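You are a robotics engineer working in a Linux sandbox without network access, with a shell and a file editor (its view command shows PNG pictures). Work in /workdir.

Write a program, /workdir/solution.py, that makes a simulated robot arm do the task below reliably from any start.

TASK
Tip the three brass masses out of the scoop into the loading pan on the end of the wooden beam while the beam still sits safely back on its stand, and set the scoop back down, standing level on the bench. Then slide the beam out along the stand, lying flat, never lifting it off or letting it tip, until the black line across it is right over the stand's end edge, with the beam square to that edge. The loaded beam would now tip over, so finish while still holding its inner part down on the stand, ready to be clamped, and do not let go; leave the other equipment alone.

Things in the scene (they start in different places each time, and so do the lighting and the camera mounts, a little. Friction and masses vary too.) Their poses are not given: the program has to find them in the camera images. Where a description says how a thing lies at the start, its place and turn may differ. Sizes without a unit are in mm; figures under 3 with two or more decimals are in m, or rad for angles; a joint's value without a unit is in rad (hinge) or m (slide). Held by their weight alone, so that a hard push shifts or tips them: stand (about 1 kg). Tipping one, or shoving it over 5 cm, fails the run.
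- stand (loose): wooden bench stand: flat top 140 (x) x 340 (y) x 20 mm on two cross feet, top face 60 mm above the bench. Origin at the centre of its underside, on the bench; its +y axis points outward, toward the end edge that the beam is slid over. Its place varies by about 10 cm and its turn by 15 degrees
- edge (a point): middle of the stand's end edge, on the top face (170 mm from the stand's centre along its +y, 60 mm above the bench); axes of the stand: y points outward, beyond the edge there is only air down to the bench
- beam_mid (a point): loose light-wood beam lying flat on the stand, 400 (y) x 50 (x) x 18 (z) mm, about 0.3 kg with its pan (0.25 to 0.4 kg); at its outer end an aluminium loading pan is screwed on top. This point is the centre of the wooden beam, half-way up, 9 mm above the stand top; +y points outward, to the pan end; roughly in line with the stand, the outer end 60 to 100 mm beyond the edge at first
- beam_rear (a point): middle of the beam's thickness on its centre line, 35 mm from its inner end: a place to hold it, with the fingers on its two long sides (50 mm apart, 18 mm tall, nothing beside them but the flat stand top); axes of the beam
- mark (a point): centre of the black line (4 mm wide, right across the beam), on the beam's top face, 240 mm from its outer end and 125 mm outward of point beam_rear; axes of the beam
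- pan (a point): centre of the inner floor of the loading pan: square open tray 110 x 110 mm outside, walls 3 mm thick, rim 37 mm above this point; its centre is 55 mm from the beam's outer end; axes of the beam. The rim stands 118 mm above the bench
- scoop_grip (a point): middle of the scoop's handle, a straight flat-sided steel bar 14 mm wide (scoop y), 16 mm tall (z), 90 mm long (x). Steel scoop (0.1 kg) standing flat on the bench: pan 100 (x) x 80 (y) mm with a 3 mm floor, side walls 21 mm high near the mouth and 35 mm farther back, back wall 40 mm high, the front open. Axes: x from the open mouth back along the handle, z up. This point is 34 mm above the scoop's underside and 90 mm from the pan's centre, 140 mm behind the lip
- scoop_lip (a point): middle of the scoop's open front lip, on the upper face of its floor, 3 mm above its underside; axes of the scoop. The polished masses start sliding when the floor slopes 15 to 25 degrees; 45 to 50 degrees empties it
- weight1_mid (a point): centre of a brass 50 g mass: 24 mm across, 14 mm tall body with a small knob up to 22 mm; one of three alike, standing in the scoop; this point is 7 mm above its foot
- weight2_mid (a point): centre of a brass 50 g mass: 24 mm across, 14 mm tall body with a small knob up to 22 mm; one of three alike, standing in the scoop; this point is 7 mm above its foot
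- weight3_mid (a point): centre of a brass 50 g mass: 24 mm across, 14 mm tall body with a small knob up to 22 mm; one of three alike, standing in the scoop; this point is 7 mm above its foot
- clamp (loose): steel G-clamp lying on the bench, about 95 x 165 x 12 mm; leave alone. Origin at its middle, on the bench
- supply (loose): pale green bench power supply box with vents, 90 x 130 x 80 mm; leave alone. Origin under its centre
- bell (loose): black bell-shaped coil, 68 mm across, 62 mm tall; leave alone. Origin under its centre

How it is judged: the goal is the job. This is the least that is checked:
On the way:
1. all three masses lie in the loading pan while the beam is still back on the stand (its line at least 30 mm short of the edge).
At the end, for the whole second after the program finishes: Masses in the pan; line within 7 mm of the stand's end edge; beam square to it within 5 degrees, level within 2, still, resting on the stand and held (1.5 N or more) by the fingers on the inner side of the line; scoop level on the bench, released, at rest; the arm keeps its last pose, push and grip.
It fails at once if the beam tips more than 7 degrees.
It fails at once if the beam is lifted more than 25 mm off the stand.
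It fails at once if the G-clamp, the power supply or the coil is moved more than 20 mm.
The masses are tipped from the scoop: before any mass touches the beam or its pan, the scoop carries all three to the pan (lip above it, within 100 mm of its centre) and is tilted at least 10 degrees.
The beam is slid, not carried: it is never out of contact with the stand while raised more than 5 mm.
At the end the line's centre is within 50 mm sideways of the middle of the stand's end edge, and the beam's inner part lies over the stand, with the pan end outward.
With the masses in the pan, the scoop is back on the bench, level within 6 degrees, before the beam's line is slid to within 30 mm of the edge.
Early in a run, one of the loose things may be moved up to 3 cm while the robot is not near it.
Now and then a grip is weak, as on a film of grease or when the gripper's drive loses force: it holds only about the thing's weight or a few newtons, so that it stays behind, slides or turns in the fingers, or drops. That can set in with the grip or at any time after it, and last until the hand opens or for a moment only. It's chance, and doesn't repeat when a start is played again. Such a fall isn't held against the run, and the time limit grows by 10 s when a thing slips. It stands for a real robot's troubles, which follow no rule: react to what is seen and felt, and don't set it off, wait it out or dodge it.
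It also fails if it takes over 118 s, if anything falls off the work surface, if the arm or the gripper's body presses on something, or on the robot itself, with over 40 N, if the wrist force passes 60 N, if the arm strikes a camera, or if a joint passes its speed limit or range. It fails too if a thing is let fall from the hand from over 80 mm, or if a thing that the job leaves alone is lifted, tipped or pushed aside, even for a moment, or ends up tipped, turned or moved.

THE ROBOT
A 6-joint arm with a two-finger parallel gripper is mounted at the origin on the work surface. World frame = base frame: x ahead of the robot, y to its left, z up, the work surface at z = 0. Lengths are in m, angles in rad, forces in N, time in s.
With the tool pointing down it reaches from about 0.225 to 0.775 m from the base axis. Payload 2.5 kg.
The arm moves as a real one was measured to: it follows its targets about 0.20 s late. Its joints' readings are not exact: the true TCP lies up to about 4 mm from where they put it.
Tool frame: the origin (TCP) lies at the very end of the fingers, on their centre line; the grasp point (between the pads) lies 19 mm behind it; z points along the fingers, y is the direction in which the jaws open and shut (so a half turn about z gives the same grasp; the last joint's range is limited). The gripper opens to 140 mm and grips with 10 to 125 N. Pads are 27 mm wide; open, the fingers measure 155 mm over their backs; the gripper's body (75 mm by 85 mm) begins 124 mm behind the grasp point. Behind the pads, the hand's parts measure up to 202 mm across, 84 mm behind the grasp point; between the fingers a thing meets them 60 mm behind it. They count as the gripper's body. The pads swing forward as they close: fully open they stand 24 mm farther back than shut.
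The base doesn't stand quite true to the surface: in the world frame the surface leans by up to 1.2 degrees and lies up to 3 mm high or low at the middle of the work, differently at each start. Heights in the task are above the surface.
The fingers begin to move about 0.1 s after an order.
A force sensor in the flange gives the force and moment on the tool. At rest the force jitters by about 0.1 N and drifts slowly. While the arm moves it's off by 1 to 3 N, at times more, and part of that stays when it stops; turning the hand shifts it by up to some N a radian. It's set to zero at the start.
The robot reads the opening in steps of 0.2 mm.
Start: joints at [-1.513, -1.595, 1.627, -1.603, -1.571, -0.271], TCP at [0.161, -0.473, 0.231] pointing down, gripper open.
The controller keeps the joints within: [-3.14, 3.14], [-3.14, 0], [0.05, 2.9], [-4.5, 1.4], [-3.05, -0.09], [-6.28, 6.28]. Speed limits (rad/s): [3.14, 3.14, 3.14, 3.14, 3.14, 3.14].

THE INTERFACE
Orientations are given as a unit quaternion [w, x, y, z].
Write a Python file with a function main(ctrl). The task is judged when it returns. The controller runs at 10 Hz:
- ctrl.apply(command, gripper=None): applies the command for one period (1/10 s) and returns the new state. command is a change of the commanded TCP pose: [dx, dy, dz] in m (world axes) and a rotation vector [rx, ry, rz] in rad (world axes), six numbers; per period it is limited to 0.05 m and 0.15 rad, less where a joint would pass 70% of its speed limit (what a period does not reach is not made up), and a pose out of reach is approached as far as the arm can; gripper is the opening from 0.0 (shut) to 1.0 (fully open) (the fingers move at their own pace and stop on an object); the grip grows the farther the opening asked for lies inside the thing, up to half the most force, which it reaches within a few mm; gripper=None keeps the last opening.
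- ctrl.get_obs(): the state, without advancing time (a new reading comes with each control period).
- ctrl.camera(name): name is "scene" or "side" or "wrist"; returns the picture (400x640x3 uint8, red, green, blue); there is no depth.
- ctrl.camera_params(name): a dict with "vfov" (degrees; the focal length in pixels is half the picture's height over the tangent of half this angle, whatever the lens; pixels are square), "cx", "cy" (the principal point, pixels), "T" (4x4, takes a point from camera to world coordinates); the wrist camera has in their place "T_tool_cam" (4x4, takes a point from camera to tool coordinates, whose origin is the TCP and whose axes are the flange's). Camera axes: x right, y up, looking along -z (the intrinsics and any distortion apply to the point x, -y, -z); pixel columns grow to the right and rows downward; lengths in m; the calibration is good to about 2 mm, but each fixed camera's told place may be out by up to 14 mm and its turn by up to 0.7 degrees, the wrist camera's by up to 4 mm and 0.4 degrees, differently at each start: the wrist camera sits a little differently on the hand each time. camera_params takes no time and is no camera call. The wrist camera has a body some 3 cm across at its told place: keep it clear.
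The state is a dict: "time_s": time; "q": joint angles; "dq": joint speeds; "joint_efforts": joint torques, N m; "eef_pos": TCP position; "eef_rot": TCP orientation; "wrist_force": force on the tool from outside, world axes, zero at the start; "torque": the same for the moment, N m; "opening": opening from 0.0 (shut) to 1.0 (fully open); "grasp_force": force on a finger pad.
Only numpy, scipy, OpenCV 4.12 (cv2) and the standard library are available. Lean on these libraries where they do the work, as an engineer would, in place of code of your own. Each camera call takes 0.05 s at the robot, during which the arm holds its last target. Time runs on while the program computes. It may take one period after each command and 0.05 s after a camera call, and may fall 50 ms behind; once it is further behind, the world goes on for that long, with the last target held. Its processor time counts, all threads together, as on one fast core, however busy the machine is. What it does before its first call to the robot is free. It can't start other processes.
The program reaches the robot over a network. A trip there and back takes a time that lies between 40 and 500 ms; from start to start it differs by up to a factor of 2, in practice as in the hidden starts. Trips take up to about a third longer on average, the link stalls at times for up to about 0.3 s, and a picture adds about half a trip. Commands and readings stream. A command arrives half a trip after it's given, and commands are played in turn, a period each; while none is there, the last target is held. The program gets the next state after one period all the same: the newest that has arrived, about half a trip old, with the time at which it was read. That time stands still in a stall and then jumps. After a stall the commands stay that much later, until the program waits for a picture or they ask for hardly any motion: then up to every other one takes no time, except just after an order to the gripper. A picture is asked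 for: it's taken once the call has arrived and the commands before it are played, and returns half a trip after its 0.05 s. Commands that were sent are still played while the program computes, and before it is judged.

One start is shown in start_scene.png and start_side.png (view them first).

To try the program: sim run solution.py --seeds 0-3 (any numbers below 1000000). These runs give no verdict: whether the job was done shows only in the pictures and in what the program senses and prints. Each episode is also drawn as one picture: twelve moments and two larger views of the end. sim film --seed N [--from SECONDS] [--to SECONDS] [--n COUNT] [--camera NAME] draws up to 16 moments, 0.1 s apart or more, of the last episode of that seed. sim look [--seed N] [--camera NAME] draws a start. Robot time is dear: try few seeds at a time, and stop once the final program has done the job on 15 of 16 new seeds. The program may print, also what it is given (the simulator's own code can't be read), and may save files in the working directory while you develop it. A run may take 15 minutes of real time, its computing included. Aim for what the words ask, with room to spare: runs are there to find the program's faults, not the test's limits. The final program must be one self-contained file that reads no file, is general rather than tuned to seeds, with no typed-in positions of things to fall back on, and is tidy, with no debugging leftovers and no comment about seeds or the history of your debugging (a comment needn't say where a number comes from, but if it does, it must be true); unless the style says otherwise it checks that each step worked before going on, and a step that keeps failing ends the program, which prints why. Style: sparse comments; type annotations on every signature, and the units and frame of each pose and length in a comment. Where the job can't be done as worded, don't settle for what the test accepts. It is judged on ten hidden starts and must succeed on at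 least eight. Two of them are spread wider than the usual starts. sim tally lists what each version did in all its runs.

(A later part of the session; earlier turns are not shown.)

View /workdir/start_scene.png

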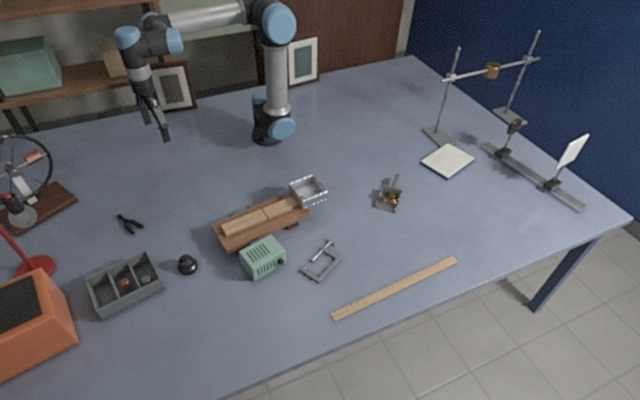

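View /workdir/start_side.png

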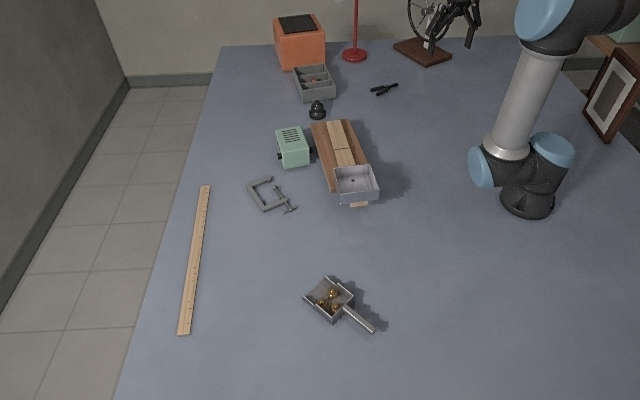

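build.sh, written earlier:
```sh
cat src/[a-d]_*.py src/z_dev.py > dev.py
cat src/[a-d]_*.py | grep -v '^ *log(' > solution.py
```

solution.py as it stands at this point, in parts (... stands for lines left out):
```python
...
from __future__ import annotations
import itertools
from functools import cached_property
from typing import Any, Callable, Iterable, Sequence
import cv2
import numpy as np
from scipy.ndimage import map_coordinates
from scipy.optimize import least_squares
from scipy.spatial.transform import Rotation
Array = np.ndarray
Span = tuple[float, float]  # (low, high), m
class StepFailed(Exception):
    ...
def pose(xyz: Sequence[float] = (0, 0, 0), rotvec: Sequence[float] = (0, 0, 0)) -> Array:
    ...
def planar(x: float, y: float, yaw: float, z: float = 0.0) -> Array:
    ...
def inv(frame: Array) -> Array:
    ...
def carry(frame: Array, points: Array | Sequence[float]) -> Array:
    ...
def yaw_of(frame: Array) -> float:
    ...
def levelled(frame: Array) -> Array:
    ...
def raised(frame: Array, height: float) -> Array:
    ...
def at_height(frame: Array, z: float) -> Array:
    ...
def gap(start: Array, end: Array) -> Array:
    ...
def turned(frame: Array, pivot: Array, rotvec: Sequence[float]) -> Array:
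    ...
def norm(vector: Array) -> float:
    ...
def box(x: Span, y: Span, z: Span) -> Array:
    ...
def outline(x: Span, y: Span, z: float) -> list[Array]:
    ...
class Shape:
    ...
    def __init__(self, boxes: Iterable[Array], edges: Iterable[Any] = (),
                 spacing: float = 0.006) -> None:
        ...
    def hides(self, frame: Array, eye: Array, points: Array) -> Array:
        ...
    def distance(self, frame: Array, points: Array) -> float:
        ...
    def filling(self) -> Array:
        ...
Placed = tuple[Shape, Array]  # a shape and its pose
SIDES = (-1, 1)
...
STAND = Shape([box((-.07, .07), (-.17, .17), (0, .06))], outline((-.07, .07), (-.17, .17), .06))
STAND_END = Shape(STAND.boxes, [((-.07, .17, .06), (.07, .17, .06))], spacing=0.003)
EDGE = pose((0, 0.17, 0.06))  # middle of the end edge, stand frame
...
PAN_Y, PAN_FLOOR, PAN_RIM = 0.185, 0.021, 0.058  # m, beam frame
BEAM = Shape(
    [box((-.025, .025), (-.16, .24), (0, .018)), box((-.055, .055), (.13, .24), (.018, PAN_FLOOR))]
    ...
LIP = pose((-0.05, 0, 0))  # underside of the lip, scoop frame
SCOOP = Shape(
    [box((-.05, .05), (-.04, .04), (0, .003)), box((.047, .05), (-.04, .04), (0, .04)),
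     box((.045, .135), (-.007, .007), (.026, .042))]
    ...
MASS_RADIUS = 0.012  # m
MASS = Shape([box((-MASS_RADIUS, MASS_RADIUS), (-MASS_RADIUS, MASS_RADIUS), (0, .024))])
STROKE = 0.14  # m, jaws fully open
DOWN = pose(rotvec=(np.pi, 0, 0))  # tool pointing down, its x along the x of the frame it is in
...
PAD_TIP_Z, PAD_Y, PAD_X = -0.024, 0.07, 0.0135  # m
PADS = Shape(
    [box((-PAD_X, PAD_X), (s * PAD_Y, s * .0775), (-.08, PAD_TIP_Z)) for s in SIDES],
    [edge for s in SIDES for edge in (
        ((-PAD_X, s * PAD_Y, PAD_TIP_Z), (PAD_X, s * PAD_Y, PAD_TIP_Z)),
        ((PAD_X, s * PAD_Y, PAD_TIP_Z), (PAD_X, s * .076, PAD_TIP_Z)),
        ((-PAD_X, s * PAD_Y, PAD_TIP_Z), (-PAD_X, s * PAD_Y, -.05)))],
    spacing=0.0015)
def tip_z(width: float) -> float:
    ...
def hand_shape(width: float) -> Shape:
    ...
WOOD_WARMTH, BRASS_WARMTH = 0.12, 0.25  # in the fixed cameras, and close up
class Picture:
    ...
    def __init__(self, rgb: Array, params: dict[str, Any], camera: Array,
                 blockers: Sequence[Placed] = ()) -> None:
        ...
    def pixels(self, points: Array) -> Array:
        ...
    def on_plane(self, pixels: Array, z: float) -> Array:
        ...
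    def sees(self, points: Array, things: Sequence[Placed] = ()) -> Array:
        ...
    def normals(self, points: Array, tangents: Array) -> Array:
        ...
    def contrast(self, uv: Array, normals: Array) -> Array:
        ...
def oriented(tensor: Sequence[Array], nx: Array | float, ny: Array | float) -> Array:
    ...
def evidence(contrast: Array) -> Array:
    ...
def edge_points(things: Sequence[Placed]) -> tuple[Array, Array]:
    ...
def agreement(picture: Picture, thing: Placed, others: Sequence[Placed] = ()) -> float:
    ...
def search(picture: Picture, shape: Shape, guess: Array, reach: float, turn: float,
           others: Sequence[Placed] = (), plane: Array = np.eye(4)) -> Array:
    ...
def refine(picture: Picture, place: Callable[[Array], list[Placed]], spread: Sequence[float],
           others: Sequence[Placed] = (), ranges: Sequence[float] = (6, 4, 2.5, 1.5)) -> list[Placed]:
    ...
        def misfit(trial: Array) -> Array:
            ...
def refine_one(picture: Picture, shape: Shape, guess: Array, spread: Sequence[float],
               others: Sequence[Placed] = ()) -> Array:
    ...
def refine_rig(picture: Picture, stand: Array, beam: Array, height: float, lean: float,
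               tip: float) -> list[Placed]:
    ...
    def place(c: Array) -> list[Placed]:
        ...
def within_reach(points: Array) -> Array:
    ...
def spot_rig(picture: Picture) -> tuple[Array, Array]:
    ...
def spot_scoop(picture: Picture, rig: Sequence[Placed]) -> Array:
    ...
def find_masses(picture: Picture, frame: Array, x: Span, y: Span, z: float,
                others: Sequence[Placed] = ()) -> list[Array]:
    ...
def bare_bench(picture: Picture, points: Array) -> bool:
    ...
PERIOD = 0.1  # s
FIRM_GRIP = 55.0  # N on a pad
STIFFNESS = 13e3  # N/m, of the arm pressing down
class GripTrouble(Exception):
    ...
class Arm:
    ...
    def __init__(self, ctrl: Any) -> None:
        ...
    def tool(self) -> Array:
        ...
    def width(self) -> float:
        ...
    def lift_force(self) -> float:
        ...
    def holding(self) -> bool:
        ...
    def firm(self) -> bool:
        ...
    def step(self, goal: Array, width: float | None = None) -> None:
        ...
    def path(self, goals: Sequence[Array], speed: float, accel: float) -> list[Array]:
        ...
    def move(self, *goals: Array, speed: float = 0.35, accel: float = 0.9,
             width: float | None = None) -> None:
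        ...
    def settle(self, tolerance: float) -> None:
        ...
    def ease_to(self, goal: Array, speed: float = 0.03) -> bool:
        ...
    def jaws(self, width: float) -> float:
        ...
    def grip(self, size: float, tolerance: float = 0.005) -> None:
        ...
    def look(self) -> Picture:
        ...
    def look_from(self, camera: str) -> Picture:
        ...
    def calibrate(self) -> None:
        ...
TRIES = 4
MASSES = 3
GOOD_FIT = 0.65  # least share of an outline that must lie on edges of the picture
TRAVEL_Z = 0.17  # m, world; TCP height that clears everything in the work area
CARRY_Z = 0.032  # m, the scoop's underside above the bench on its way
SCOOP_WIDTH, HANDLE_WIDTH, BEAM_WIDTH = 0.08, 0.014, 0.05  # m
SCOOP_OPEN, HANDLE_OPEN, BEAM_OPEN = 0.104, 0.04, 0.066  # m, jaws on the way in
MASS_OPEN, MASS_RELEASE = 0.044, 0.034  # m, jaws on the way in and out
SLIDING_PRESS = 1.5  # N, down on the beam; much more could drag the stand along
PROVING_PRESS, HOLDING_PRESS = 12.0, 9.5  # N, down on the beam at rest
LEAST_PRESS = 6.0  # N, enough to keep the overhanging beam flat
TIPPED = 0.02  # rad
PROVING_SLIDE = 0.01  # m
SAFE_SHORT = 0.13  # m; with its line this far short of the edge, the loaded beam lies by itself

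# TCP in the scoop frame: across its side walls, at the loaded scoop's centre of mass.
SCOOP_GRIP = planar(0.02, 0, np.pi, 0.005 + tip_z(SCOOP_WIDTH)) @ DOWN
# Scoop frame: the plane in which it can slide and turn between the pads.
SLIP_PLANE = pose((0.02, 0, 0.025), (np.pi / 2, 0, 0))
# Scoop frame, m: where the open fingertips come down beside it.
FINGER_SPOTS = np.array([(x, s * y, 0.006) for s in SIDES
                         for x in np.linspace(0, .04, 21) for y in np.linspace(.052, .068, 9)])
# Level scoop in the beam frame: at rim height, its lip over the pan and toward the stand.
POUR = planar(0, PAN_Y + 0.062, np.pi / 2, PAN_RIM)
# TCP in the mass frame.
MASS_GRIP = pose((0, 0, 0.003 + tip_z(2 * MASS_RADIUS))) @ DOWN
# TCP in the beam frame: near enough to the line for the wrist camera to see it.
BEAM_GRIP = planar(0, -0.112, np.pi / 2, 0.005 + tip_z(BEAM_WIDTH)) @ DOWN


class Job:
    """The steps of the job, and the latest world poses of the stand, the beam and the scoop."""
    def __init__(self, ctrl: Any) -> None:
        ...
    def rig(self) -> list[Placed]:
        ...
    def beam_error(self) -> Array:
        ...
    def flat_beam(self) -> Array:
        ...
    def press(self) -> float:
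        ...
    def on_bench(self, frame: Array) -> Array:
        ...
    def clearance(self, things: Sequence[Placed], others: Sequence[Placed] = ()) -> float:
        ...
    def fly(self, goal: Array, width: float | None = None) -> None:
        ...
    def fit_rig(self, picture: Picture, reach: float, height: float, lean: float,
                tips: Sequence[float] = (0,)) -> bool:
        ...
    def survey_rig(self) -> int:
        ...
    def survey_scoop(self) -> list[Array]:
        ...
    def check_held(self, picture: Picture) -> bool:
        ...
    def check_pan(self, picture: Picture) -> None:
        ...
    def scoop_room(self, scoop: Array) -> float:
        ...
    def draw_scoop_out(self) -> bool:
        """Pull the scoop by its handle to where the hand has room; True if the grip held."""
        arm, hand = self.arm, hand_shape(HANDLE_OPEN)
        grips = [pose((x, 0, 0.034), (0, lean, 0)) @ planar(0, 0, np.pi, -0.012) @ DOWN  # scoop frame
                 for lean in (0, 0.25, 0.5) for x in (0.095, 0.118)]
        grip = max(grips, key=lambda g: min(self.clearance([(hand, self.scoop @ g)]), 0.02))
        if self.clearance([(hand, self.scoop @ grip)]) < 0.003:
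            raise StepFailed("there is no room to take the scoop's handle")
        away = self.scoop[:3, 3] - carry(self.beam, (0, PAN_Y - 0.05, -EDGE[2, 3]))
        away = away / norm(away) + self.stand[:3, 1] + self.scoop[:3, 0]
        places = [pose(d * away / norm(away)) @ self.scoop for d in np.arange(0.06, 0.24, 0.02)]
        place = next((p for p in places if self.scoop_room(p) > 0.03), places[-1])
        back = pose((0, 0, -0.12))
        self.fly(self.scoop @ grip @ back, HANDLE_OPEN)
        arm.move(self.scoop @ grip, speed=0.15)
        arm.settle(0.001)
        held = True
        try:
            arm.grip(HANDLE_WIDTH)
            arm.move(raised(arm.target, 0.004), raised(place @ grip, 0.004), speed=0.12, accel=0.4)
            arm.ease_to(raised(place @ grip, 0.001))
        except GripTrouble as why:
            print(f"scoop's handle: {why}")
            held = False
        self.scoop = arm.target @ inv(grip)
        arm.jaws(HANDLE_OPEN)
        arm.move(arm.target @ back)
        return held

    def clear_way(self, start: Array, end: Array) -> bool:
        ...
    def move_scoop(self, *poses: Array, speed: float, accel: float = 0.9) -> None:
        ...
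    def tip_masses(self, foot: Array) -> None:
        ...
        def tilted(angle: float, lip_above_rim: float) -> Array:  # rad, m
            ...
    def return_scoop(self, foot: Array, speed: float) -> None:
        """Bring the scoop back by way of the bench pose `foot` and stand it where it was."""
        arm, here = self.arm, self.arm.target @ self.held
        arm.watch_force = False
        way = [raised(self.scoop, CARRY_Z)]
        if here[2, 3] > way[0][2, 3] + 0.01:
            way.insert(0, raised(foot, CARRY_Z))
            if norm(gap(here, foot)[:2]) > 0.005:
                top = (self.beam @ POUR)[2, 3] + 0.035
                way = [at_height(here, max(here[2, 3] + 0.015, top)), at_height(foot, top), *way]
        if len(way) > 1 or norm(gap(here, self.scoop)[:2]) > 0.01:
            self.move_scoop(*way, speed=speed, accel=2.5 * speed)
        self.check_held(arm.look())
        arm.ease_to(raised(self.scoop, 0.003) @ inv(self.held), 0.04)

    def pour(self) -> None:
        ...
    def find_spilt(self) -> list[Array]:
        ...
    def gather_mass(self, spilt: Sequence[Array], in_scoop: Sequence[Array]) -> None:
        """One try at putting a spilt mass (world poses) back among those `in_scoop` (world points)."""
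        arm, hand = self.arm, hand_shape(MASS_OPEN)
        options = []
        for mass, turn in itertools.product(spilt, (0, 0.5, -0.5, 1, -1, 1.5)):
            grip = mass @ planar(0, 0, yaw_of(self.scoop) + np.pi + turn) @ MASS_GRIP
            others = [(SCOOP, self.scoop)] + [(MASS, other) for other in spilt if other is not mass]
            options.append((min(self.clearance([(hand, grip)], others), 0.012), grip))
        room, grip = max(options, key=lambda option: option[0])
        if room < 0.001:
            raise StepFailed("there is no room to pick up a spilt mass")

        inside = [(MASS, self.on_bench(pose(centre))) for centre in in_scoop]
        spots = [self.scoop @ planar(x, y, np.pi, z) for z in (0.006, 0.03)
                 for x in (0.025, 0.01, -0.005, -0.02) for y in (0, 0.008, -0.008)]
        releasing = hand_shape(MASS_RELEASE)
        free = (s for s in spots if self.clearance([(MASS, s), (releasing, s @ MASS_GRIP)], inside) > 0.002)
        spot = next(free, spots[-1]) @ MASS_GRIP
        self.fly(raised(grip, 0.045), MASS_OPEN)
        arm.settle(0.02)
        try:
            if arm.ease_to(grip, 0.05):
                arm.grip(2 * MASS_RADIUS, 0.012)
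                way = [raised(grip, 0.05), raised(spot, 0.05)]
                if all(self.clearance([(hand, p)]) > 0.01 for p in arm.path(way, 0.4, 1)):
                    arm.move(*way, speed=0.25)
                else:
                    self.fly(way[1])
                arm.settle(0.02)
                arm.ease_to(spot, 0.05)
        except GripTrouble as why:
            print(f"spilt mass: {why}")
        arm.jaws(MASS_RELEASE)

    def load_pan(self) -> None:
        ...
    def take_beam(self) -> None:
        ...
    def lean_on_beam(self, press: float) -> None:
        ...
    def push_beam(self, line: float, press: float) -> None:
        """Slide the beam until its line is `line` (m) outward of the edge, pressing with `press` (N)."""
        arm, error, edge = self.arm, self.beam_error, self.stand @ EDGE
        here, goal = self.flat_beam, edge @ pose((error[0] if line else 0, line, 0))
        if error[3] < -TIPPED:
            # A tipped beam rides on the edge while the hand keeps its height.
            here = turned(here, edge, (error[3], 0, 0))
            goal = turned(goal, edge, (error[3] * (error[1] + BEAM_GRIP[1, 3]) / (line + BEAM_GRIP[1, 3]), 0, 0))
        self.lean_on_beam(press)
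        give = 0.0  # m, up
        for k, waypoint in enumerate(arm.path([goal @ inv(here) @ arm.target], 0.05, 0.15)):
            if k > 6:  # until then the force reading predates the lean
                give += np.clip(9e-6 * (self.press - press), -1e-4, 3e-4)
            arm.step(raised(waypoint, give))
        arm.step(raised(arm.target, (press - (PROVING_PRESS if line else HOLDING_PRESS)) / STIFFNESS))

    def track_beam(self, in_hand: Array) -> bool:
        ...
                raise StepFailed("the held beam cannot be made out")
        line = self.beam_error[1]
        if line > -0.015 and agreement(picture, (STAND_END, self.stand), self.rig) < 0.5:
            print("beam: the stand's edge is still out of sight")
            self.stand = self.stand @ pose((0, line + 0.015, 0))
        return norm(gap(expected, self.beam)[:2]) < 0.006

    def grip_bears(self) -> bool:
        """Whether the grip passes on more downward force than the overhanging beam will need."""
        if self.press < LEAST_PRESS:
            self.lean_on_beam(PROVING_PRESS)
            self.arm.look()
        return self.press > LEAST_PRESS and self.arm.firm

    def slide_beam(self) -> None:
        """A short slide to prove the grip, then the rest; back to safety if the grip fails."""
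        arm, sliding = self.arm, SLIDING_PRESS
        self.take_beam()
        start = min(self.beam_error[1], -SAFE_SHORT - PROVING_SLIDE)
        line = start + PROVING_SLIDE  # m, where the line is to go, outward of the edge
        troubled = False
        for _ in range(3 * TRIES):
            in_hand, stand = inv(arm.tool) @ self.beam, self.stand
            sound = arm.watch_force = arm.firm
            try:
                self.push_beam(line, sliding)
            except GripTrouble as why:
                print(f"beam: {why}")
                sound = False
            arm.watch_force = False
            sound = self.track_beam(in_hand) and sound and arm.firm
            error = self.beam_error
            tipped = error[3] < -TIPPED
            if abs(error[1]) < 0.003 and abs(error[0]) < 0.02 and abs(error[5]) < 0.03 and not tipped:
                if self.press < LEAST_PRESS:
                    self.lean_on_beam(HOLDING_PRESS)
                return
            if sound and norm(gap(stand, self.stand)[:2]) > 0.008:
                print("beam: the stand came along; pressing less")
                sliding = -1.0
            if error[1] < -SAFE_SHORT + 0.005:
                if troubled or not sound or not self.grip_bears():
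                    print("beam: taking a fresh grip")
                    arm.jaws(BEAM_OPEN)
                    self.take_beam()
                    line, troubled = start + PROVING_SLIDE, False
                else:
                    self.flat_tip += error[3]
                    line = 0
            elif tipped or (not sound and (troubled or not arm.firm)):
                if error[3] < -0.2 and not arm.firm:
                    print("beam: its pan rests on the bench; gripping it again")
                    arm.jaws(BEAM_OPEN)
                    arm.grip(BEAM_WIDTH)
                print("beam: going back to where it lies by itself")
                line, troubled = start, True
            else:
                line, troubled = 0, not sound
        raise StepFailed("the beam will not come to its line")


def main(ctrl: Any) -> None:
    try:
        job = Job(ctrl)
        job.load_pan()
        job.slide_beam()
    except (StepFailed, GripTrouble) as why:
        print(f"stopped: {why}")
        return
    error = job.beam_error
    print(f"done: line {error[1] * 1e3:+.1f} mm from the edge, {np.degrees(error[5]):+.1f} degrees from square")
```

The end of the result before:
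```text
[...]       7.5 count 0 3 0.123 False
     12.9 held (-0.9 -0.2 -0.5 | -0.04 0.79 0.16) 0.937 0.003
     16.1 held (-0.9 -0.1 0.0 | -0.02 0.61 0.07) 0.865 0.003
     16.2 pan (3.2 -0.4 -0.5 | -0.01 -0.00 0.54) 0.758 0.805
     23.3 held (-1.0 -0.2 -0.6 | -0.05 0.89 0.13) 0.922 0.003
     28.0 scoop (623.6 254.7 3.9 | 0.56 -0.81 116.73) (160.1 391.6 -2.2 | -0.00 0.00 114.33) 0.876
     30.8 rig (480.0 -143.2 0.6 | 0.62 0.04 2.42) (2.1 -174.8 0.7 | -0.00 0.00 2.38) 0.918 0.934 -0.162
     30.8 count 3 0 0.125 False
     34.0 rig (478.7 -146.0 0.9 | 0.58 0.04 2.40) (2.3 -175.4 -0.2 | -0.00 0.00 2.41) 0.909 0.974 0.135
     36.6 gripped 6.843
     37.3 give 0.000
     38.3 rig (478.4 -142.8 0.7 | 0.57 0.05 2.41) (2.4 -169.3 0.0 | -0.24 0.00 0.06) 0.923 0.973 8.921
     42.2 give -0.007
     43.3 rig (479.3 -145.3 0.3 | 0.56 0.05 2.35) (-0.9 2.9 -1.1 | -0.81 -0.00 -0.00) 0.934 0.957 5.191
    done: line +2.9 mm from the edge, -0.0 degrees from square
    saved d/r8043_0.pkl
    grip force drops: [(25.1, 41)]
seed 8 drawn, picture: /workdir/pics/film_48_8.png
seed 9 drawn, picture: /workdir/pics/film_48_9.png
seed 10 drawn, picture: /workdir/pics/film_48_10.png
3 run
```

```bash
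cd /workdir; sim run dev.py --seeds 11-12 | grep -v -e ' give ' ; sim run dev.py --seeds 1 | grep -v ' give '
```

```text
seed 11: ran (60.0 s, 1.36 s of it while the program computed)
  peaks (forces smoothed over 0.04 s; joint_speed as a share of its limit): {'wrist_N': 12.76, 'joint_speed': 0.49}
  printed:
      5.6 rig (451.6 -48.3 -6.7 | -0.40 -0.89 0.60) (-10.0 -141.4 2.2 | -0.00 -0.00 -2.57) 0.941 0.943 0.261
      8.8 scoop (540.7 166.1 -6.5 | -1.14 -0.20 110.86) (91.3 213.4 0.3 | -0.01 0.01 110.26) 0.899
      8.8 count 0 3 0.000 True
     19.1 scoop (565.4 283.5 -7.2 | -1.14 -0.21 110.71) (117.2 330.6 0.0 | -0.01 0.00 110.11) 0.901
     19.1 count 0 3 0.035 False
     25.5 held (-1.1 -0.3 1.7 | 0.04 0.60 -0.03) 0.927 0.003
     28.7 held (-0.8 -0.5 1.5 | 0.05 -0.38 -0.06) 0.904 0.003
     28.7 pan (0.7 2.3 0.0 | -0.00 0.00 -0.20) 0.588 0.859
     35.8 held (-1.1 -0.3 2.0 | 0.13 -0.41 -0.08) 0.895 0.003
     41.2 scoop (564.2 284.4 -7.1 | -1.14 -0.21 110.49) (116.0 331.5 0.1 | -0.01 0.01 109.89) 0.913
     44.6 rig (451.9 -48.6 -7.2 | -0.61 -1.08 0.63) (-10.1 -142.3 2.7 | -0.00 -0.00 -2.75) 0.937 0.937 0.319
     44.6 count 3 0 0.037 False
     48.3 rig (453.2 -50.4 -7.6 | -0.59 -1.08 0.70) (-10.6 -142.8 2.3 | -0.00 -0.00 -2.83) 0.943 0.990 0.380
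     51.4 gripped 8.333
     53.6 rig (452.9 -50.3 -7.5 | -0.57 -1.08 0.62) (-10.2 -133.4 1.3 | -0.31 0.00 0.03) 0.914 0.962 11.690
     58.5 rig (452.7 -48.8 -7.1 | -0.55 -1.07 0.42) (-0.3 -1.5 1.1 | -0.35 0.00 0.27) 0.953 0.955 12.035
    done: line -1.5 mm from the edge, +0.3 degrees from square
    saved d/r5437_0.pkl
    grip force drops: []
seed 12: ran (57.17 s, 1.31 s of it while the program computed)
  peaks (forces smoothed over 0.04 s; joint_speed as a share of its limit): {'wrist_N': 9.55, 'joint_speed': 0.47}
  printed:
      5.3 rig (565.8 -41.7 -5.5 | -0.06 -0.70 2.68) (-4.7 -167.3 4.6 | -0.00 -0.00 -2.60) 0.922 0.945 -0.005
      7.9 scoop (618.8 183.2 -4.2 | -0.84 -0.31 129.84) (63.5 222.1 0.8 | -0.02 0.01 127.16) 0.839
      7.9 count 0 1 0.000 False
     17.7 scoop (612.6 303.2 -4.8 | -0.83 -0.31 128.90) (62.9 342.3 0.4 | -0.01 0.01 126.22) 0.885
     17.7 count 0 3 0.038 False
     23.4 held (-1.0 -0.3 2.5 | -0.11 0.85 0.43) 0.865 0.003
     26.9 held (-1.3 -0.3 2.9 | -0.19 0.65 0.49) 0.870 0.003
     27.0 pan (-0.4 0.4 -0.2 | -0.01 -0.00 -0.21) 0.828 0.846
     34.4 held (-1.0 -0.2 3.0 | -0.12 -0.30 0.40) 0.857 0.003
     39.5 scoop (613.0 304.5 -3.3 | -0.82 -0.32 128.47) (63.4 343.5 1.9 | -0.01 0.01 125.79) 0.859
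     42.3 rig (566.1 -41.9 -5.6 | -0.00 -1.00 2.71) (-4.5 -167.7 4.7 | -0.00 -0.00 -2.70) 0.923 0.957 0.178
     42.3 count 3 0 0.040 False
     45.7 rig (566.6 -43.4 -3.5 | -0.04 -0.99 2.64) (-5.4 -169.0 3.6 | -0.00 -0.00 -2.54) 0.943 0.984 0.357
     48.3 gripped 6.620
     50.4 rig (566.6 -43.4 -3.3 | -0.03 -0.99 2.59) (-5.1 -159.8 2.4 | -0.90 0.00 0.01) 0.920 0.985 8.692
     55.4 rig (566.0 -40.6 -4.4 | -0.07 -0.99 2.47) (-0.0 -2.6 1.3 | -1.54 0.00 0.08) 0.952 0.984 2.294
    done: line -2.6 mm from the edge, +0.1 degrees from square
    saved d/r2031_0.pkl
    grip force drops: []
seed 11 drawn, picture: /workdir/pics/film_50_11.png
seed 12 drawn, picture: /workdir/pics/film_50_12.png
2 run
seed 1: ran (73.55 s, 1.64 s of it while the program computed)
  peaks (forces smoothed over 0.04 s; joint_speed as a share of its limit): {'wrist_N': 9.35, 'joint_speed': 0.45}
  printed:
      5.7 rig (517.7 -41.5 -2.3 | 0.37 0.50 13.68) (-4.5 -161.8 2.9 | -0.00 -0.00 -0.41) 0.935 0.963 0.229
      9.5 scoop (619.2 130.4 -1.2 | 0.67 0.15 95.09) (139.2 143.0 1.1 | -0.00 -0.00 81.41) 0.906
      9.5 count 0 3 0.006 False
     19.2 scoop (636.9 188.0 -1.7 | 0.68 0.15 95.28) (170.0 194.8 0.5 | 0.00 -0.00 81.60) 0.892
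     19.2 count 0 3 0.036 False
    scoop: the grip has gone weak
     23.7 trouble
     25.3 held (-0.5 -0.4 -1.9 | -0.13 -0.24 0.17) 0.905 0.003
     30.4 scoop (637.5 188.7 -2.0 | 0.68 0.14 95.40) (170.8 195.3 0.1 | 0.00 -0.01 81.72) 0.890
     30.4 count 0 3 0.037 False
     37.0 held (-0.8 -0.3 1.0 | 0.00 0.81 0.16) 0.904 0.003
     40.9 held (-0.7 -0.4 1.1 | 0.05 0.30 0.20) 0.844 0.003
     40.9 pan (2.0 0.7 -0.3 | -0.01 0.00 0.03) 0.738 0.921
     48.0 held (-0.8 -0.3 1.2 | 0.08 0.41 0.21) 0.890 0.003
     53.6 scoop (638.2 189.5 -1.8 | 0.68 0.15 95.56) (171.7 195.9 0.3 | 0.00 -0.01 81.88) 0.882
     57.4 rig (517.4 -42.4 -3.4 | 0.29 0.74 13.90) (-4.5 -162.2 3.9 | -0.00 -0.00 -0.78) 0.915 0.963 -0.262
     57.4 count 3 0 0.037 False
     61.2 rig (517.7 -45.6 -3.0 | 0.23 0.74 13.88) (-4.9 -162.4 3.8 | -0.00 -0.00 -0.73) 0.947 0.982 0.286
     64.2 gripped 6.692
     66.5 rig (517.6 -45.7 -2.8 | 0.23 0.74 13.87) (-4.8 -153.1 2.4 | -0.79 0.00 0.04) 0.917 0.976 9.007
     71.6 rig (517.5 -42.8 -2.7 | 0.22 0.74 13.80) (-0.6 -2.4 1.3 | -1.05 0.00 0.03) 0.936 0.971 4.870
    done: line -2.4 mm from the edge, +0.0 degrees from square
    saved d/r6591_3.pkl
    grip force drops: [(23.7, 15)]
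seed 1 drawn, picture: /workdir/pics/film_51_1.png
1 run
```

```bash
cd /workdir; python3 - <<'E'
s=open('src/d_task.py').read()
s=s.replace("PROVING_PRESS, HOLDING_PRESS = 12.0, 9.5  # N, down on the beam at rest","HOLDING_PRESS = 12.0  # N, down on the beam at rest")
s=s.replace("(PROVING_PRESS if line else HOLDING_PRESS)","HOLDING_PRESS").replace("PROVING_PRESS","HOLDING_PRESS")
s=s.replace("0.005 + tip_z(SCOOP_WIDTH)","0.0065 + tip_z(SCOOP_WIDTH)").replace("0.003 + tip_z(2 * MASS","0.004 + tip_z(2 * MASS")
s=s.replace("for z in (0.006, 0.03)","for z in (0.007, 0.03)")
s=s.replace("arm.ease_to(raised(self.scoop, 0.003) @ inv(self.held), 0.04)","arm.ease_to(raised(self.scoop, 0.004) @ inv(self.held), 0.04)")
s=s.replace("planar(0, 0, np.pi, -0.012) @ DOWN","planar(0, 0, np.pi, -0.011) @ DOWN").replace("arm.ease_to(raised(place @ grip, 0.001))","arm.ease_to(raised(place @ grip, 0.002))")
a=s.index("    def grip_bears"); b=s.index("def main")
s=s[:a]+'''    def slide_beam(self) -> None:
        """A short slide to prove the grip, then the rest; back to safety if the grip fails."""
        arm, sliding = self.arm, SLIDING_PRESS
        self.take_beam()
        start = min(self.beam_error[1], -SAFE_SHORT - PROVING_SLIDE)
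        line = start + PROVING_SLIDE  # m, where the line is to go, outward of the edge
        troubled = False
        for _ in range(3 * TRIES):
            in_hand, stand = inv(arm.tool) @ self.beam, self.stand
            sound = arm.watch_force = arm.firm
            try:
                self.push_beam(line, sliding)
            except GripTrouble as why:
                print(f"beam: {why}")
                sound = False
            arm.watch_force = False
            sound = self.track_beam(in_hand) and sound and arm.firm
            if sound and self.press < LEAST_PRESS:
                self.lean_on_beam(HOLDING_PRESS)
                sound = self.track_beam(in_hand) and arm.firm
            error = self.beam_error
            tipped = error[3] < -TIPPED
            if abs(error[1]) < 0.003 and abs(error[0]) < 0.02 and abs(error[5]) < 0.03 and not tipped:
                return
            if sound and not troubled and norm(gap(stand, self.stand)[:2]) > 0.008:
                print("beam: the stand came along; pressing less")
                sliding = -1.0
            if error[1] < -SAFE_SHORT + 0.005:
                if sound and not troubled and self.press > LEAST_PRESS:
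                    self.flat_tip += error[3]
                    line = 0
                else:
                    print("beam: taking a fresh grip")
                    arm.jaws(BEAM_OPEN)
                    self.take_beam()
                    line, troubled = start + PROVING_SLIDE, False
            elif tipped or (not sound and (troubled or not arm.firm)):
                if error[3] < -0.2 and not arm.firm:
                    print("beam: its pan rests on the bench; gripping it again")
                    arm.jaws(BEAM_OPEN)
                    arm.grip(BEAM_WIDTH)
                print("beam: going back to where it lies by itself")
                line, troubled = start, True
            else:
                line, troubled = 0, not sound
        raise StepFailed("the beam will not come to its line")


'''+s[b:]
s=s.replace('''    print(f"done: line {error[1] * 1e3:+.1f} mm from the edge, {np.degrees(error[5]):+.1f} degrees from square")''','''    print(f"done: line {error[1] * 1e3:+.1f} mm from the edge, {np.degrees(error[5]):+.1f} degrees from "
          f"square, tipped {-np.degrees(error[3]):.1f} degrees, held down with {job.press:.1f} N")''')
open('src/d_task.py','w').write(s)
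E
sh build.sh; sed -n 1,520p solution.py; awk 'length>115' solution.py
```

```text
"""Tip three masses from a scoop into a beam's pan, then slide the beam out to its line.

Lengths are in m, angles in rad, forces in N, times in s. A pose is a 4x4 matrix that takes
points from the thing's own frame to the world frame, unless a comment names another frame.
"""
from __future__ import annotations

import itertools
from functools import cached_property
from typing import Any, Callable, Iterable, Sequence

import cv2
import numpy as np
from scipy.ndimage import map_coordinates
from scipy.optimize import least_squares
from scipy.spatial.transform import Rotation

Array = np.ndarray
Span = tuple[float, float]  # (low, high), m


class StepFailed(Exception):
    """A step that cannot be made to work."""


# ---------------------------------------------------------------- geometry

def pose(xyz: Sequence[float] = (0, 0, 0), rotvec: Sequence[float] = (0, 0, 0)) -> Array:
    out = np.eye(4)
    out[:3, :3] = Rotation.from_rotvec(np.array(rotvec, float)).as_matrix()
    out[:3, 3] = xyz
    return out


def planar(x: float, y: float, yaw: float, z: float = 0.0) -> Array:
    return pose((x, y, z), (0, 0, yaw))


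def inv(frame: Array) -> Array:
    return np.linalg.inv(frame)


def carry(frame: Array, points: Array | Sequence[float]) -> Array:
    return np.asarray(points) @ frame[:3, :3].T + frame[:3, 3]


def yaw_of(frame: Array) -> float:
    return float(np.arctan2(frame[1, 0], frame[0, 0]))


def levelled(frame: Array) -> Array:
    return planar(frame[0, 3], frame[1, 3], yaw_of(frame), frame[2, 3])


def raised(frame: Array, height: float) -> Array:
    return pose((0, 0, height)) @ frame


def at_height(frame: Array, z: float) -> Array:
    return raised(frame, z - frame[2, 3])


def gap(start: Array, end: Array) -> Array:
    """Shift (m) and rotation vector (rad) from one pose to another, in world axes."""
    turn = Rotation.from_matrix(end[:3, :3] @ start[:3, :3].T).as_rotvec()
    return np.r_[end[:3, 3] - start[:3, 3], turn]


def turned(frame: Array, pivot: Array, rotvec: Sequence[float]) -> Array:
    """The pose rotated about `pivot`, a world pose in whose axes `rotvec` (rad) is given."""
    return pivot @ pose(rotvec=rotvec) @ inv(pivot) @ frame


def norm(vector: Array) -> float:
    return float(np.linalg.norm(vector))


def box(x: Span, y: Span, z: Span) -> Array:
    return np.sort(np.array([x, y, z], float), axis=1).T


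def outline(x: Span, y: Span, z: float) -> list[Array]:
    corners = np.array([(x[0], y[0], z), (x[1], y[0], z), (x[1], y[1], z), (x[0], y[1], z)])
    return [corners[[i, (i + 1) % 4]] for i in range(4)]


class Shape:
    """Solid boxes and the edges that show in a picture, in m in the thing's own frame."""

    def __init__(self, boxes: Iterable[Array], edges: Iterable[Any] = (),
                 spacing: float = 0.006) -> None:
        self.boxes = np.array(list(boxes))
        points, tangents = [np.empty((0, 3))], [np.empty((0, 3))]
        for a, b in np.array(list(edges), float):
            count = max(int(norm(b - a) / spacing), 8)
            points.append(a + np.outer((np.arange(count) + 0.5) / count, b - a))
            tangents.append(np.tile((b - a) / norm(b - a), (count, 1)))
        self.points, self.tangents = np.vstack(points), np.vstack(tangents)

    def hides(self, frame: Array, eye: Array, points: Array) -> Array:
        """Which world points lie behind the shape, seen from the world point `eye`."""
        back = inv(frame)
        origin = carry(back, eye)
        rays = (carry(back, points) - origin)[:, None] + 1e-12
        low = (self.boxes[:, 0] + 2e-4 - origin) / rays
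        high = (self.boxes[:, 1] - 2e-4 - origin) / rays
        enter, leave = np.minimum(low, high).max(2), np.maximum(low, high).min(2)
        return ((enter < leave) & (enter < 1) & (leave > 0)).any(1)

    def distance(self, frame: Array, points: Array) -> float:
        """Least distance (m) from the shape to any of the world points."""
        local = carry(inv(frame), points)[:, None]
        outside = np.maximum(np.maximum(self.boxes[:, 0] - local, local - self.boxes[:, 1]), 0)
        return float(np.linalg.norm(outside, axis=2).min())

    @cached_property
    def filling(self) -> Array:
        """Points that fill the shape, in m in its own frame."""
        grids = [np.meshgrid(*(np.linspace(a, b, int((b - a) / 0.012) + 2) for a, b in solid.T))
                 for solid in self.boxes]
        return np.vstack([np.stack(grid, -1).reshape(-1, 3) for grid in grids])


Placed = tuple[Shape, Array]  # a shape and its pose
SIDES = (-1, 1)

# Stand frame: centre of its underside, y outward, z up.
STAND = Shape([box((-.07, .07), (-.17, .17), (0, .06))], outline((-.07, .07), (-.17, .17), .06))
STAND_END = Shape(STAND.boxes, [((-.07, .17, .06), (.07, .17, .06))], spacing=0.003)
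EDGE = pose((0, 0.17, 0.06))  # middle of the end edge, stand frame

# Beam frame: on its underside below the centre of the line, y outward, z up.
PAN_Y, PAN_FLOOR, PAN_RIM = 0.185, 0.021, 0.058  # m, beam frame
BEAM = Shape(
    [box((-.025, .025), (-.16, .24), (0, .018)), box((-.055, .055), (.13, .24), (.018, PAN_FLOOR))]
    + [box((s * .052, s * .055), (.13, .24), (.018, PAN_RIM)) for s in SIDES]
    + [box((-.055, .055), (PAN_Y + s * .052, PAN_Y + s * .055), (.018, PAN_RIM)) for s in SIDES],
    outline((-.025, .025), (-.16, .24), .018)
    + [((-.025, s * .002, .018), (.025, s * .002, .018)) for s in SIDES]
    + outline((-.055, .055), (.13, .24), PAN_RIM) + outline((-.052, .052), (.133, .237), PAN_RIM))

# Scoop frame: on its underside below the centre of its pan, x back along the handle, z up.
LIP = pose((-0.05, 0, 0))  # underside of the lip, scoop frame
SCOOP = Shape(
    [box((-.05, .05), (-.04, .04), (0, .003)), box((.047, .05), (-.04, .04), (0, .04)),
     box((.045, .135), (-.007, .007), (.026, .042))]
    + [box((-.05, -.002), (s * .037, s * .04), (0, .021)) for s in SIDES]
    + [box((-.002, .05), (s * .037, s * .04), (0, .035)) for s in SIDES],
    [((-.05, -.037, .003), (-.05, .037, .003)), ((.05, -.04, .04), (.05, .04, .04)),
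     ((.047, -.04, .04), (.047, .04, .04)), ((.135, -.007, .042), (.135, .007, .042))]
    + [((.05, s * .007, .042), (.135, s * .007, .042)) for s in SIDES]
    + [((-.05, s * y, .021), (-.002, s * y, .021)) for s in SIDES for y in (.037, .04)]
    + [((-.002, s * y, .035), (.047, s * y, .035)) for s in SIDES for y in (.037, .04)],
    spacing=0.004)

# Mass frame: centre of its foot.
MASS_RADIUS = 0.012  # m
MASS = Shape([box((-MASS_RADIUS, MASS_RADIUS), (-MASS_RADIUS, MASS_RADIUS), (0, .024))])

STROKE = 0.14  # m, jaws fully open
DOWN = pose(rotvec=(np.pi, 0, 0))  # tool pointing down, its x along the x of the frame it is in

# The open pads' outline as the wrist camera sees it, tool frame.
PAD_TIP_Z, PAD_Y, PAD_X = -0.024, 0.07, 0.0135  # m
PADS = Shape(
    [box((-PAD_X, PAD_X), (s * PAD_Y, s * .0775), (-.08, PAD_TIP_Z)) for s in SIDES],
    [edge for s in SIDES for edge in (
        ((-PAD_X, s * PAD_Y, PAD_TIP_Z), (PAD_X, s * PAD_Y, PAD_TIP_Z)),
        ((PAD_X, s * PAD_Y, PAD_TIP_Z), (PAD_X, s * .076, PAD_TIP_Z)),
        ((-PAD_X, s * PAD_Y, PAD_TIP_Z), (-PAD_X, s * PAD_Y, -.05)))],
    spacing=0.0015)


def tip_z(width: float) -> float:
    """Where the fingertips touch things (m, tool z) with the jaws `width` (m) apart."""
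    lead = 0.0045  # m; they touch this much sooner than the wrist camera suggests
    setback = np.interp(width, (0, .025, .05, .08, .11, STROKE), (0, .0002, .002, .0062, .0133, .024))
    return lead - float(setback)


def hand_shape(width: float) -> Shape:
    """The gripper with its jaws `width` (m) apart, tool frame."""
    half, tip = width / 2, tip_z(width)
    knuckle = max(half + 0.031, 0.064)
    return Shape(
        [box((-.0375, .0375), (-.045, .045), (-.25, -.19)), box((-.015, .015), (-.064, .064), (-.19, -.143))]
        + [box((-.015, .015), (s * half, s * (half + .009)), (tip - .07, tip)) for s in SIDES]
        + [box((-.02, .02), (s * half, s * knuckle), (-.15, tip - .06)) for s in SIDES])


# ---------------------------------------------------------------- vision

WOOD_WARMTH, BRASS_WARMTH = 0.12, 0.25  # in the fixed cameras, and close up


class Picture:
    """A calibrated picture. Camera frame: x right, y down, z ahead."""

    def __init__(self, rgb: Array, params: dict[str, Any], camera: Array,
                 blockers: Sequence[Placed] = ()) -> None:
        self.rgb, self.blockers = rgb, list(blockers)
        self.focal = rgb.shape[0] / 2 / np.tan(np.radians(params["vfov"]) / 2)
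        self.centre = np.array([params["cx"], params["cy"]])
        self.to_world = camera @ np.diag([1.0, -1.0, -1.0, 1.0])
        self.to_camera = inv(self.to_world)
        self.eye = self.to_world[:3, 3]
        smooth = cv2.GaussianBlur(rgb.astype(np.float32), (0, 0), 0.8)
        # Log brightness and two colour differences: shade changes their edges little.
        mix = np.array([[1 / 3, 1 / 3, 1 / 3], [0.8, 0, -0.8], [0.5, -1, 0.5]], np.float32)
        channels = cv2.transform(cv2.log(smooth + 30), mix)
        self.warmth = channels[..., 1]  # red over blue: high on wood and brass, low on the bench
        gx, gy = (cv2.Sobel(channels, cv2.CV_32F, *d, scale=1 / 8) for d in ((1, 0), (0, 1)))
        total = np.ones((1, 3), np.float32)
        self.tensor = [cv2.transform(product, total) for product in (gx * gx, gx * gy, gy * gy)]

    def pixels(self, points: Array) -> Array:
        local = carry(self.to_camera, points)
        return self.centre + self.focal * local[..., :2] / np.maximum(local[..., 2:], 1e-3)

    def on_plane(self, pixels: Array, z: float) -> Array:
        """World points at height z (m) seen at these pixels."""
        rays = np.c_[(pixels - self.centre) / self.focal, np.ones(len(pixels))] @ self.to_world[:3, :3].T
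        return self.eye + rays * ((z - self.eye[2]) / rays[:, 2:])

    def sees(self, points: Array, things: Sequence[Placed] = ()) -> Array:
        uv = self.pixels(points)
        seen = ((uv > 4) & (uv < np.array(self.rgb.shape[1::-1]) - 5)).all(1)
        for shape, frame in (*things, *self.blockers):
            seen &= ~shape.hides(frame, self.eye, points)
        return seen

    def normals(self, points: Array, tangents: Array) -> Array:
        along = self.pixels(points + 1e-3 * tangents) - self.pixels(points)
        return along[:, ::-1] * (1, -1) / np.linalg.norm(along, axis=1, keepdims=True)

    def contrast(self, uv: Array, normals: Array) -> Array:
        """Strength of the edge across `normals` at pixels `uv`."""
        samples = [map_coordinates(part, (uv[..., 1], uv[..., 0]), order=1) for part in self.tensor]
        return oriented(samples, normals[..., 0], normals[..., 1])


def oriented(tensor: Sequence[Array], nx: Array | float, ny: Array | float) -> Array:
    xx, xy, yy = tensor
    across = nx * nx * xx + 2 * nx * ny * xy + ny * ny * yy
    return np.sqrt(np.maximum(across - 2 * (xx + yy - across), 0))


def evidence(contrast: Array) -> Array:
    """Edge strength squashed to 0..1, so that a few bright edges cannot outvote an outline."""
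    return contrast ** 2 / (contrast ** 2 + 0.025 ** 2)


def edge_points(things: Sequence[Placed]) -> tuple[Array, Array]:
    return (np.vstack([carry(frame, shape.points) for shape, frame in things]),
            np.vstack([shape.tangents @ frame[:3, :3].T for shape, frame in things]))


def agreement(picture: Picture, thing: Placed, others: Sequence[Placed] = ()) -> float:
    """Share (0..1) of a thing's visible outline that lies on edges of the picture."""
    points, tangents = edge_points([thing])
    seen = picture.sees(points, [thing, *others])
    if seen.sum() < 15:
        return 0.0
    normals = picture.normals(points[seen], tangents[seen])[:, None]
    uv = picture.pixels(points[seen])[:, None] + np.array([-0.7, 0, 0.7])[:, None] * normals
    return float(evidence(picture.contrast(uv, normals).max(1)).mean())


def search(picture: Picture, shape: Shape, guess: Array, reach: float, turn: float,
           others: Sequence[Placed] = (), plane: Array = np.eye(4)) -> Array:
    """Best pose within `reach` (m) and `turn` (rad) of the guess, in the xy of `plane` (shape's frame)."""
    bins, shrink = 12, 2
    maps = np.stack([
        cv2.GaussianBlur(cv2.dilate(evidence(oriented(picture.tensor, np.float32(np.cos(a)), np.float32(np.sin(a)))),
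                                    np.ones((2, 2), np.uint8), anchor=(0, 0))[::shrink, ::shrink], (0, 0), 0.7)
        for a in np.arange(bins) * np.pi / bins])
    maps[:, [0, -1]] = maps[:, :, [0, -1]] = 0
    step = 2.2 * norm(picture.eye - guess[:3, 3]) / picture.focal
    offsets = np.arange(-int(reach / step), int(reach / step) + 1) * step
    shifts = np.array([(x, y, 0) for x in offsets for y in offsets]) @ (guess @ plane)[:3, :3].T
    shifts_camera = (shifts @ picture.to_camera[:3, :3].T).astype(np.float32)
    turn_step = 1.5 * step / np.linalg.norm(shape.points[:, :2], axis=1).max()
    best, best_score = guess, -1.0
    for angle in np.linspace(-turn, turn, 2 * int(turn / turn_step) + 3):
        frame = guess @ plane @ planar(0, 0, angle) @ inv(plane)
        points, tangents = edge_points([(shape, frame)])
        seen = np.flatnonzero(picture.sees(points, [(shape, frame), *others]))
        if len(seen) < 15:
            continue
        seen = seen[::len(seen) // 120 + 1]
        normals = picture.normals(points[seen], tangents[seen])
        layer = np.rint(np.arctan2(normals[:, 1], normals[:, 0]) * bins / np.pi).astype(int) % bins
        local = carry(picture.to_camera, points[seen]).astype(np.float32)
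        x, y, z = (local[:, k] + shifts_camera[:, k, None] for k in range(3))
        u, v = (np.clip((c / z * picture.focal + mid) / shrink + 0.25, 0, size - 1).astype(int)
                for c, mid, size in zip((x, y), picture.centre, maps.shape[:0:-1]))
        scores = maps[layer, v, u].mean(1) - 0.04 * np.linalg.norm(shifts, axis=1) / reach
        if scores.max() > best_score:
            best, best_score = pose(shifts[scores.argmax()]) @ frame, scores.max()
    return best


def refine(picture: Picture, place: Callable[[Array], list[Placed]], spread: Sequence[float],
           others: Sequence[Placed] = (), ranges: Sequence[float] = (6, 4, 2.5, 1.5)) -> list[Placed]:
    """Pull the things of `place(change)` onto the picture's edges; `spread` is each change's prior."""
    sigma = np.array(spread)
    change = np.zeros(len(sigma))
    for reach in ranges:  # pixels
        things = place(change * sigma)
        points, tangents = edge_points(things)
        seen = picture.sees(points, [*things, *others])
        if seen.sum() < 15:
            break
        uv, normals = picture.pixels(points[seen]), picture.normals(points[seen], tangents[seen])
        offsets = np.arange(-reach, reach + 0.01, 0.25)
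        profile = picture.contrast(uv[:, None] + offsets[:, None] * normals[:, None], normals[:, None])
        pick = (profile * np.exp(-0.5 * (offsets / reach) ** 2)).argmax(1)
        weight = evidence(profile[np.arange(len(pick)), pick]) * (np.abs(offsets[pick]) < reach)
        target = uv + offsets[pick, None] * normals

        def misfit(trial: Array) -> Array:
            now = picture.pixels(edge_points(place(trial * sigma))[0][seen])
            miss = ((now - target) * normals).sum(1)
            return np.r_[0.5 * weight * np.arcsinh(miss / 0.6), trial]

        change = least_squares(misfit, change, method="lm", max_nfev=6 * (len(sigma) + 1),
                               ftol=1e-3).x
    return place(change * sigma)


def refine_one(picture: Picture, shape: Shape, guess: Array, spread: Sequence[float],
               others: Sequence[Placed] = ()) -> Array:
    """Refined pose; `spread` is the prior on shift (m) and turn (rad) in the shape's frame."""
    return refine(picture, lambda c: [(shape, guess @ pose(c[:3], c[3:]))], spread, others)[0][1]


def refine_rig(picture: Picture, stand: Array, beam: Array, height: float, lean: float,
               tip: float) -> list[Placed]:
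    """Stand and beam, with priors on their `height` (m), `lean` and the beam's `tip` (rad)."""
    start = gap(np.eye(4), inv(stand @ EDGE) @ beam)

    def place(c: Array) -> list[Placed]:
        moved = stand @ pose(c[:3], c[3:6])
        flat = planar(start[0] + c[6], start[1] + c[7], start[5] + c[8], c[10])
        return [(STAND, moved), (BEAM, moved @ EDGE @ pose(rotvec=(start[3] + c[9], 0, 0)) @ flat)]

    return refine(picture, place, (.01, .01, height, lean, lean, .05, .01, .01, .05, tip, .002))


def within_reach(points: Array) -> Array:
    radius = np.hypot(points[:, 0], points[:, 1])
    return (points[:, 0] > 0.15) & (radius > 0.22) & (radius < 0.86)


def spot_rig(picture: Picture) -> tuple[Array, Array]:
    """Rough stand and beam poses from a fixed camera: the patch of wood that fits them best."""
    wood = (picture.warmth > WOOD_WARMTH).astype(np.uint8)
    count, labels, stats, _ = cv2.connectedComponentsWithStats(cv2.morphologyEx(wood, cv2.MORPH_CLOSE, np.ones((3, 3))))
    found = []
    for label in 1 + np.flatnonzero(stats[1:count, cv2.CC_STAT_AREA] > 400):
        patch = picture.on_plane(np.argwhere(labels == label)[:, ::-1], EDGE[2, 3])
        if within_reach(patch).mean() < 0.8:
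            continue
        middle, (width, length), degrees = cv2.minAreaRect(patch[:, :2].astype(np.float32))
        heading = np.radians(degrees) + (np.pi / 2 if width > length else 0)
        for yaw in (heading, heading + np.pi):
            stand = planar(*middle, yaw)
            beam = search(picture, BEAM, stand @ EDGE @ pose((0, -0.16, 0)), 0.07, 0.2)
            stand = search(picture, STAND, stand, 0.06, 0.2, [(BEAM, beam)])
            found.append((agreement(picture, (BEAM, beam)), stand, beam))
    if not found:
        raise StepFailed("the stand is not to be seen")
    return max(found, key=lambda item: item[0])[1:]


def spot_scoop(picture: Picture, rig: Sequence[Placed]) -> Array:
    """Rough scoop pose from a fixed camera: the best fit near any patch of brass."""
    pixels = np.argwhere(picture.warmth > WOOD_WARMTH)[:, ::-1]
    points = picture.on_plane(pixels, 0.015)
    points = points[within_reach(points)]
    for shift in ((0, 0, 0), (.012, 0, 0), (-.012, 0, 0), (0, .015, 0), (0, -.015, 0)):
        points = points[picture.sees(points + shift, rig)]
    found = []
    while len(points) and len(found) < 5:
        near = np.linalg.norm(points[:, None] - points[::len(points) // 300 + 1], axis=2) < 0.04
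        middle = points[near[:, near.sum(0).argmax()]].mean(0)
        scoop = search(picture, SCOOP, planar(*middle[:2], 0), 0.04, np.pi, rig)
        found.append((agreement(picture, (SCOOP, scoop), rig), scoop))
        points = points[np.linalg.norm(points - middle, axis=1) > 0.06]
    if not found:
        raise StepFailed("the scoop with the masses is not to be seen")
    return max(found, key=lambda item: item[0])[1]


def find_masses(picture: Picture, frame: Array, x: Span, y: Span, z: float,
                others: Sequence[Placed] = ()) -> list[Array]:
    """World centres of the brass masses within x, y (m) at height z (m) of `frame`."""
    cell = 0.001
    xs, ys = np.meshgrid(np.arange(*x, cell), np.arange(*y, cell))
    points = carry(frame, np.stack([xs, ys, np.full_like(xs, z)], -1))
    warmth = cv2.remap(picture.warmth, picture.pixels(points).astype(np.float32), None, cv2.INTER_LINEAR)
    warm = warmth > BRASS_WARMTH
    brass = np.zeros_like(warmth)
    brass[warm] = picture.sees(points[warm], others)
    radius = int(MASS_RADIUS / cell)
    disc = cv2.getStructuringElement(cv2.MORPH_ELLIPSE, (2 * radius - 1,) * 2).astype(np.float32)
    centres = []
    while True:
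        cover = cv2.filter2D(brass, -1, disc / disc.sum(), borderType=cv2.BORDER_CONSTANT)
        _, best, _, (column, row) = cv2.minMaxLoc(cv2.GaussianBlur(cover, (0, 0), 2))
        if best < 0.35:
            return centres
        centres.append(points[row, column])
        cv2.circle(brass, (column, row), radius + 2, 0, -1)


def bare_bench(picture: Picture, points: Array) -> bool:
    """Whether no outline of a thing crosses these world points on the bench."""
    slope = np.hypot(*(cv2.Sobel(picture.warmth, cv2.CV_32F, *d, scale=1 / 8) for d in ((1, 0), (0, 1))))
    u, v = picture.pixels(points).T
    return bool((map_coordinates(slope, (v, u), order=1) > 0.01).mean() < 0.02)


# ---------------------------------------------------------------- arm

PERIOD = 0.1  # s
FIRM_GRIP = 55.0  # N on a pad
STIFFNESS = 13e3  # N/m, of the arm pressing down


class GripTrouble(Exception):
    """The grip has gone weak, or the held thing has shifted or is gone."""


class Arm:
    """Streams smooth moves and takes calibrated pictures. `target` is the commanded TCP pose."""

    def __init__(self, ctrl: Any) -> None:
        self.ctrl = ctrl
        self.state = ctrl.get_obs()
        self.target = self.tool
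        self.held_width: float | None = None  # m, watched while a thing is held
        self.watch_force = False
        self.lens = ctrl.camera_params("wrist")
        self.mount = np.array(self.lens["T_tool_cam"])  # camera to tool frame

    @property
    def tool(self) -> Array:
        turn = Rotation.from_quat(self.state["eef_rot"], scalar_first=True)
        return pose(self.state["eef_pos"], turn.as_rotvec())

    @property
    def width(self) -> float:
        return float(self.state["opening"]) * STROKE

    @property
    def lift_force(self) -> float:
        return float(self.state["wrist_force"][2])

    @property
    def holding(self) -> bool:
        return self.held_width is not None

    @property
    def firm(self) -> bool:
        return bool(self.state["grasp_force"] > FIRM_GRIP)

    def step(self, goal: Array, width: float | None = None) -> None:
        self.state = self.ctrl.apply(gap(self.target, goal), None if width is None else width / STROKE)
        self.target = goal
        if self.holding and abs(self.width - self.held_width) > 0.006:
            self.held_width, self.watch_force = None, False
            raise GripTrouble("the jaws have lost it")
        if self.watch_force and not self.firm:
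            self.watch_force = False
            raise GripTrouble("the grip has gone weak")

    def path(self, goals: Sequence[Array], speed: float, accel: float) -> list[Array]:
        """TCP poses, one a period, through the goals; a turn of 1 rad counts as 0.3 m."""
        knots = [self.target, *goals]
        legs = [gap(a, b) for a, b in itertools.pairwise(knots)]
        ends = np.cumsum([1e-9 + max(norm(leg[:3]), 0.3 * norm(leg[3:])) for leg in legs])
        starts = np.r_[0, ends[:-1]]
        speed = min(speed, np.sqrt(ends[-1] * accel))
        cruise, ramp = (max(int(np.ceil(t / PERIOD)), 1) for t in (ends[-1] / speed, speed / accel))
        poses = []
        for along in np.cumsum(np.convolve(np.ones(cruise), np.ones(ramp))) / (cruise * ramp) * ends[-1]:
            k = min(int(np.searchsorted(ends, along)), len(legs) - 1)
            part = legs[k] * (along - starts[k]) / (ends[k] - starts[k])
            between = pose(rotvec=part[3:]) @ knots[k]
            between[:3, 3] = knots[k][:3, 3] + part[:3]
            poses.append(between)
        return poses

    def move(self, *goals: Array, speed: float = 0.35, accel: float = 0.9,
             width: float | None = None) -> None:
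        for goal in self.path(goals, speed, accel):
            self.step(goal, width)
            width = None

    def settle(self, tolerance: float) -> None:
        for _ in range(20):
            miss = gap(self.tool, self.target)
            if max(norm(miss[:3]), 0.3 * norm(miss[3:])) < tolerance:
                return
            self.step(self.target)
        if norm(gap(self.tool, self.target)[:3]) > max(tolerance, 0.008):
            raise StepFailed("the arm does not reach its target")

    def ease_to(self, goal: Array, speed: float = 0.03) -> bool:
        """Slow move, at `speed` (m/s), that backs off if the hand meets something; True if it arrived."""
        free = self.lift_force
        waypoints = self.path([goal], speed, 0.5)
        for k in range(len(waypoints) + 15):
            self.step(waypoints[min(k, len(waypoints) - 1)])
            if self.lift_force - free > 8:
                self.step(raised(self.tool, 0.001))
                return False
            if k >= len(waypoints) and norm(gap(self.tool, goal)[:3]) < 0.001:
                break
        cv2.GaussianBlur(cv2.dilate(evidence(oriented(picture.tensor, np.float32(np.cos(a)), np.float32(np.sin(a)))),
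    count, labels, stats, _ = cv2.connectedComponentsWithStats(cv2.morphologyEx(wood, cv2.MORPH_CLOSE, np.ones((3, 3))))
```

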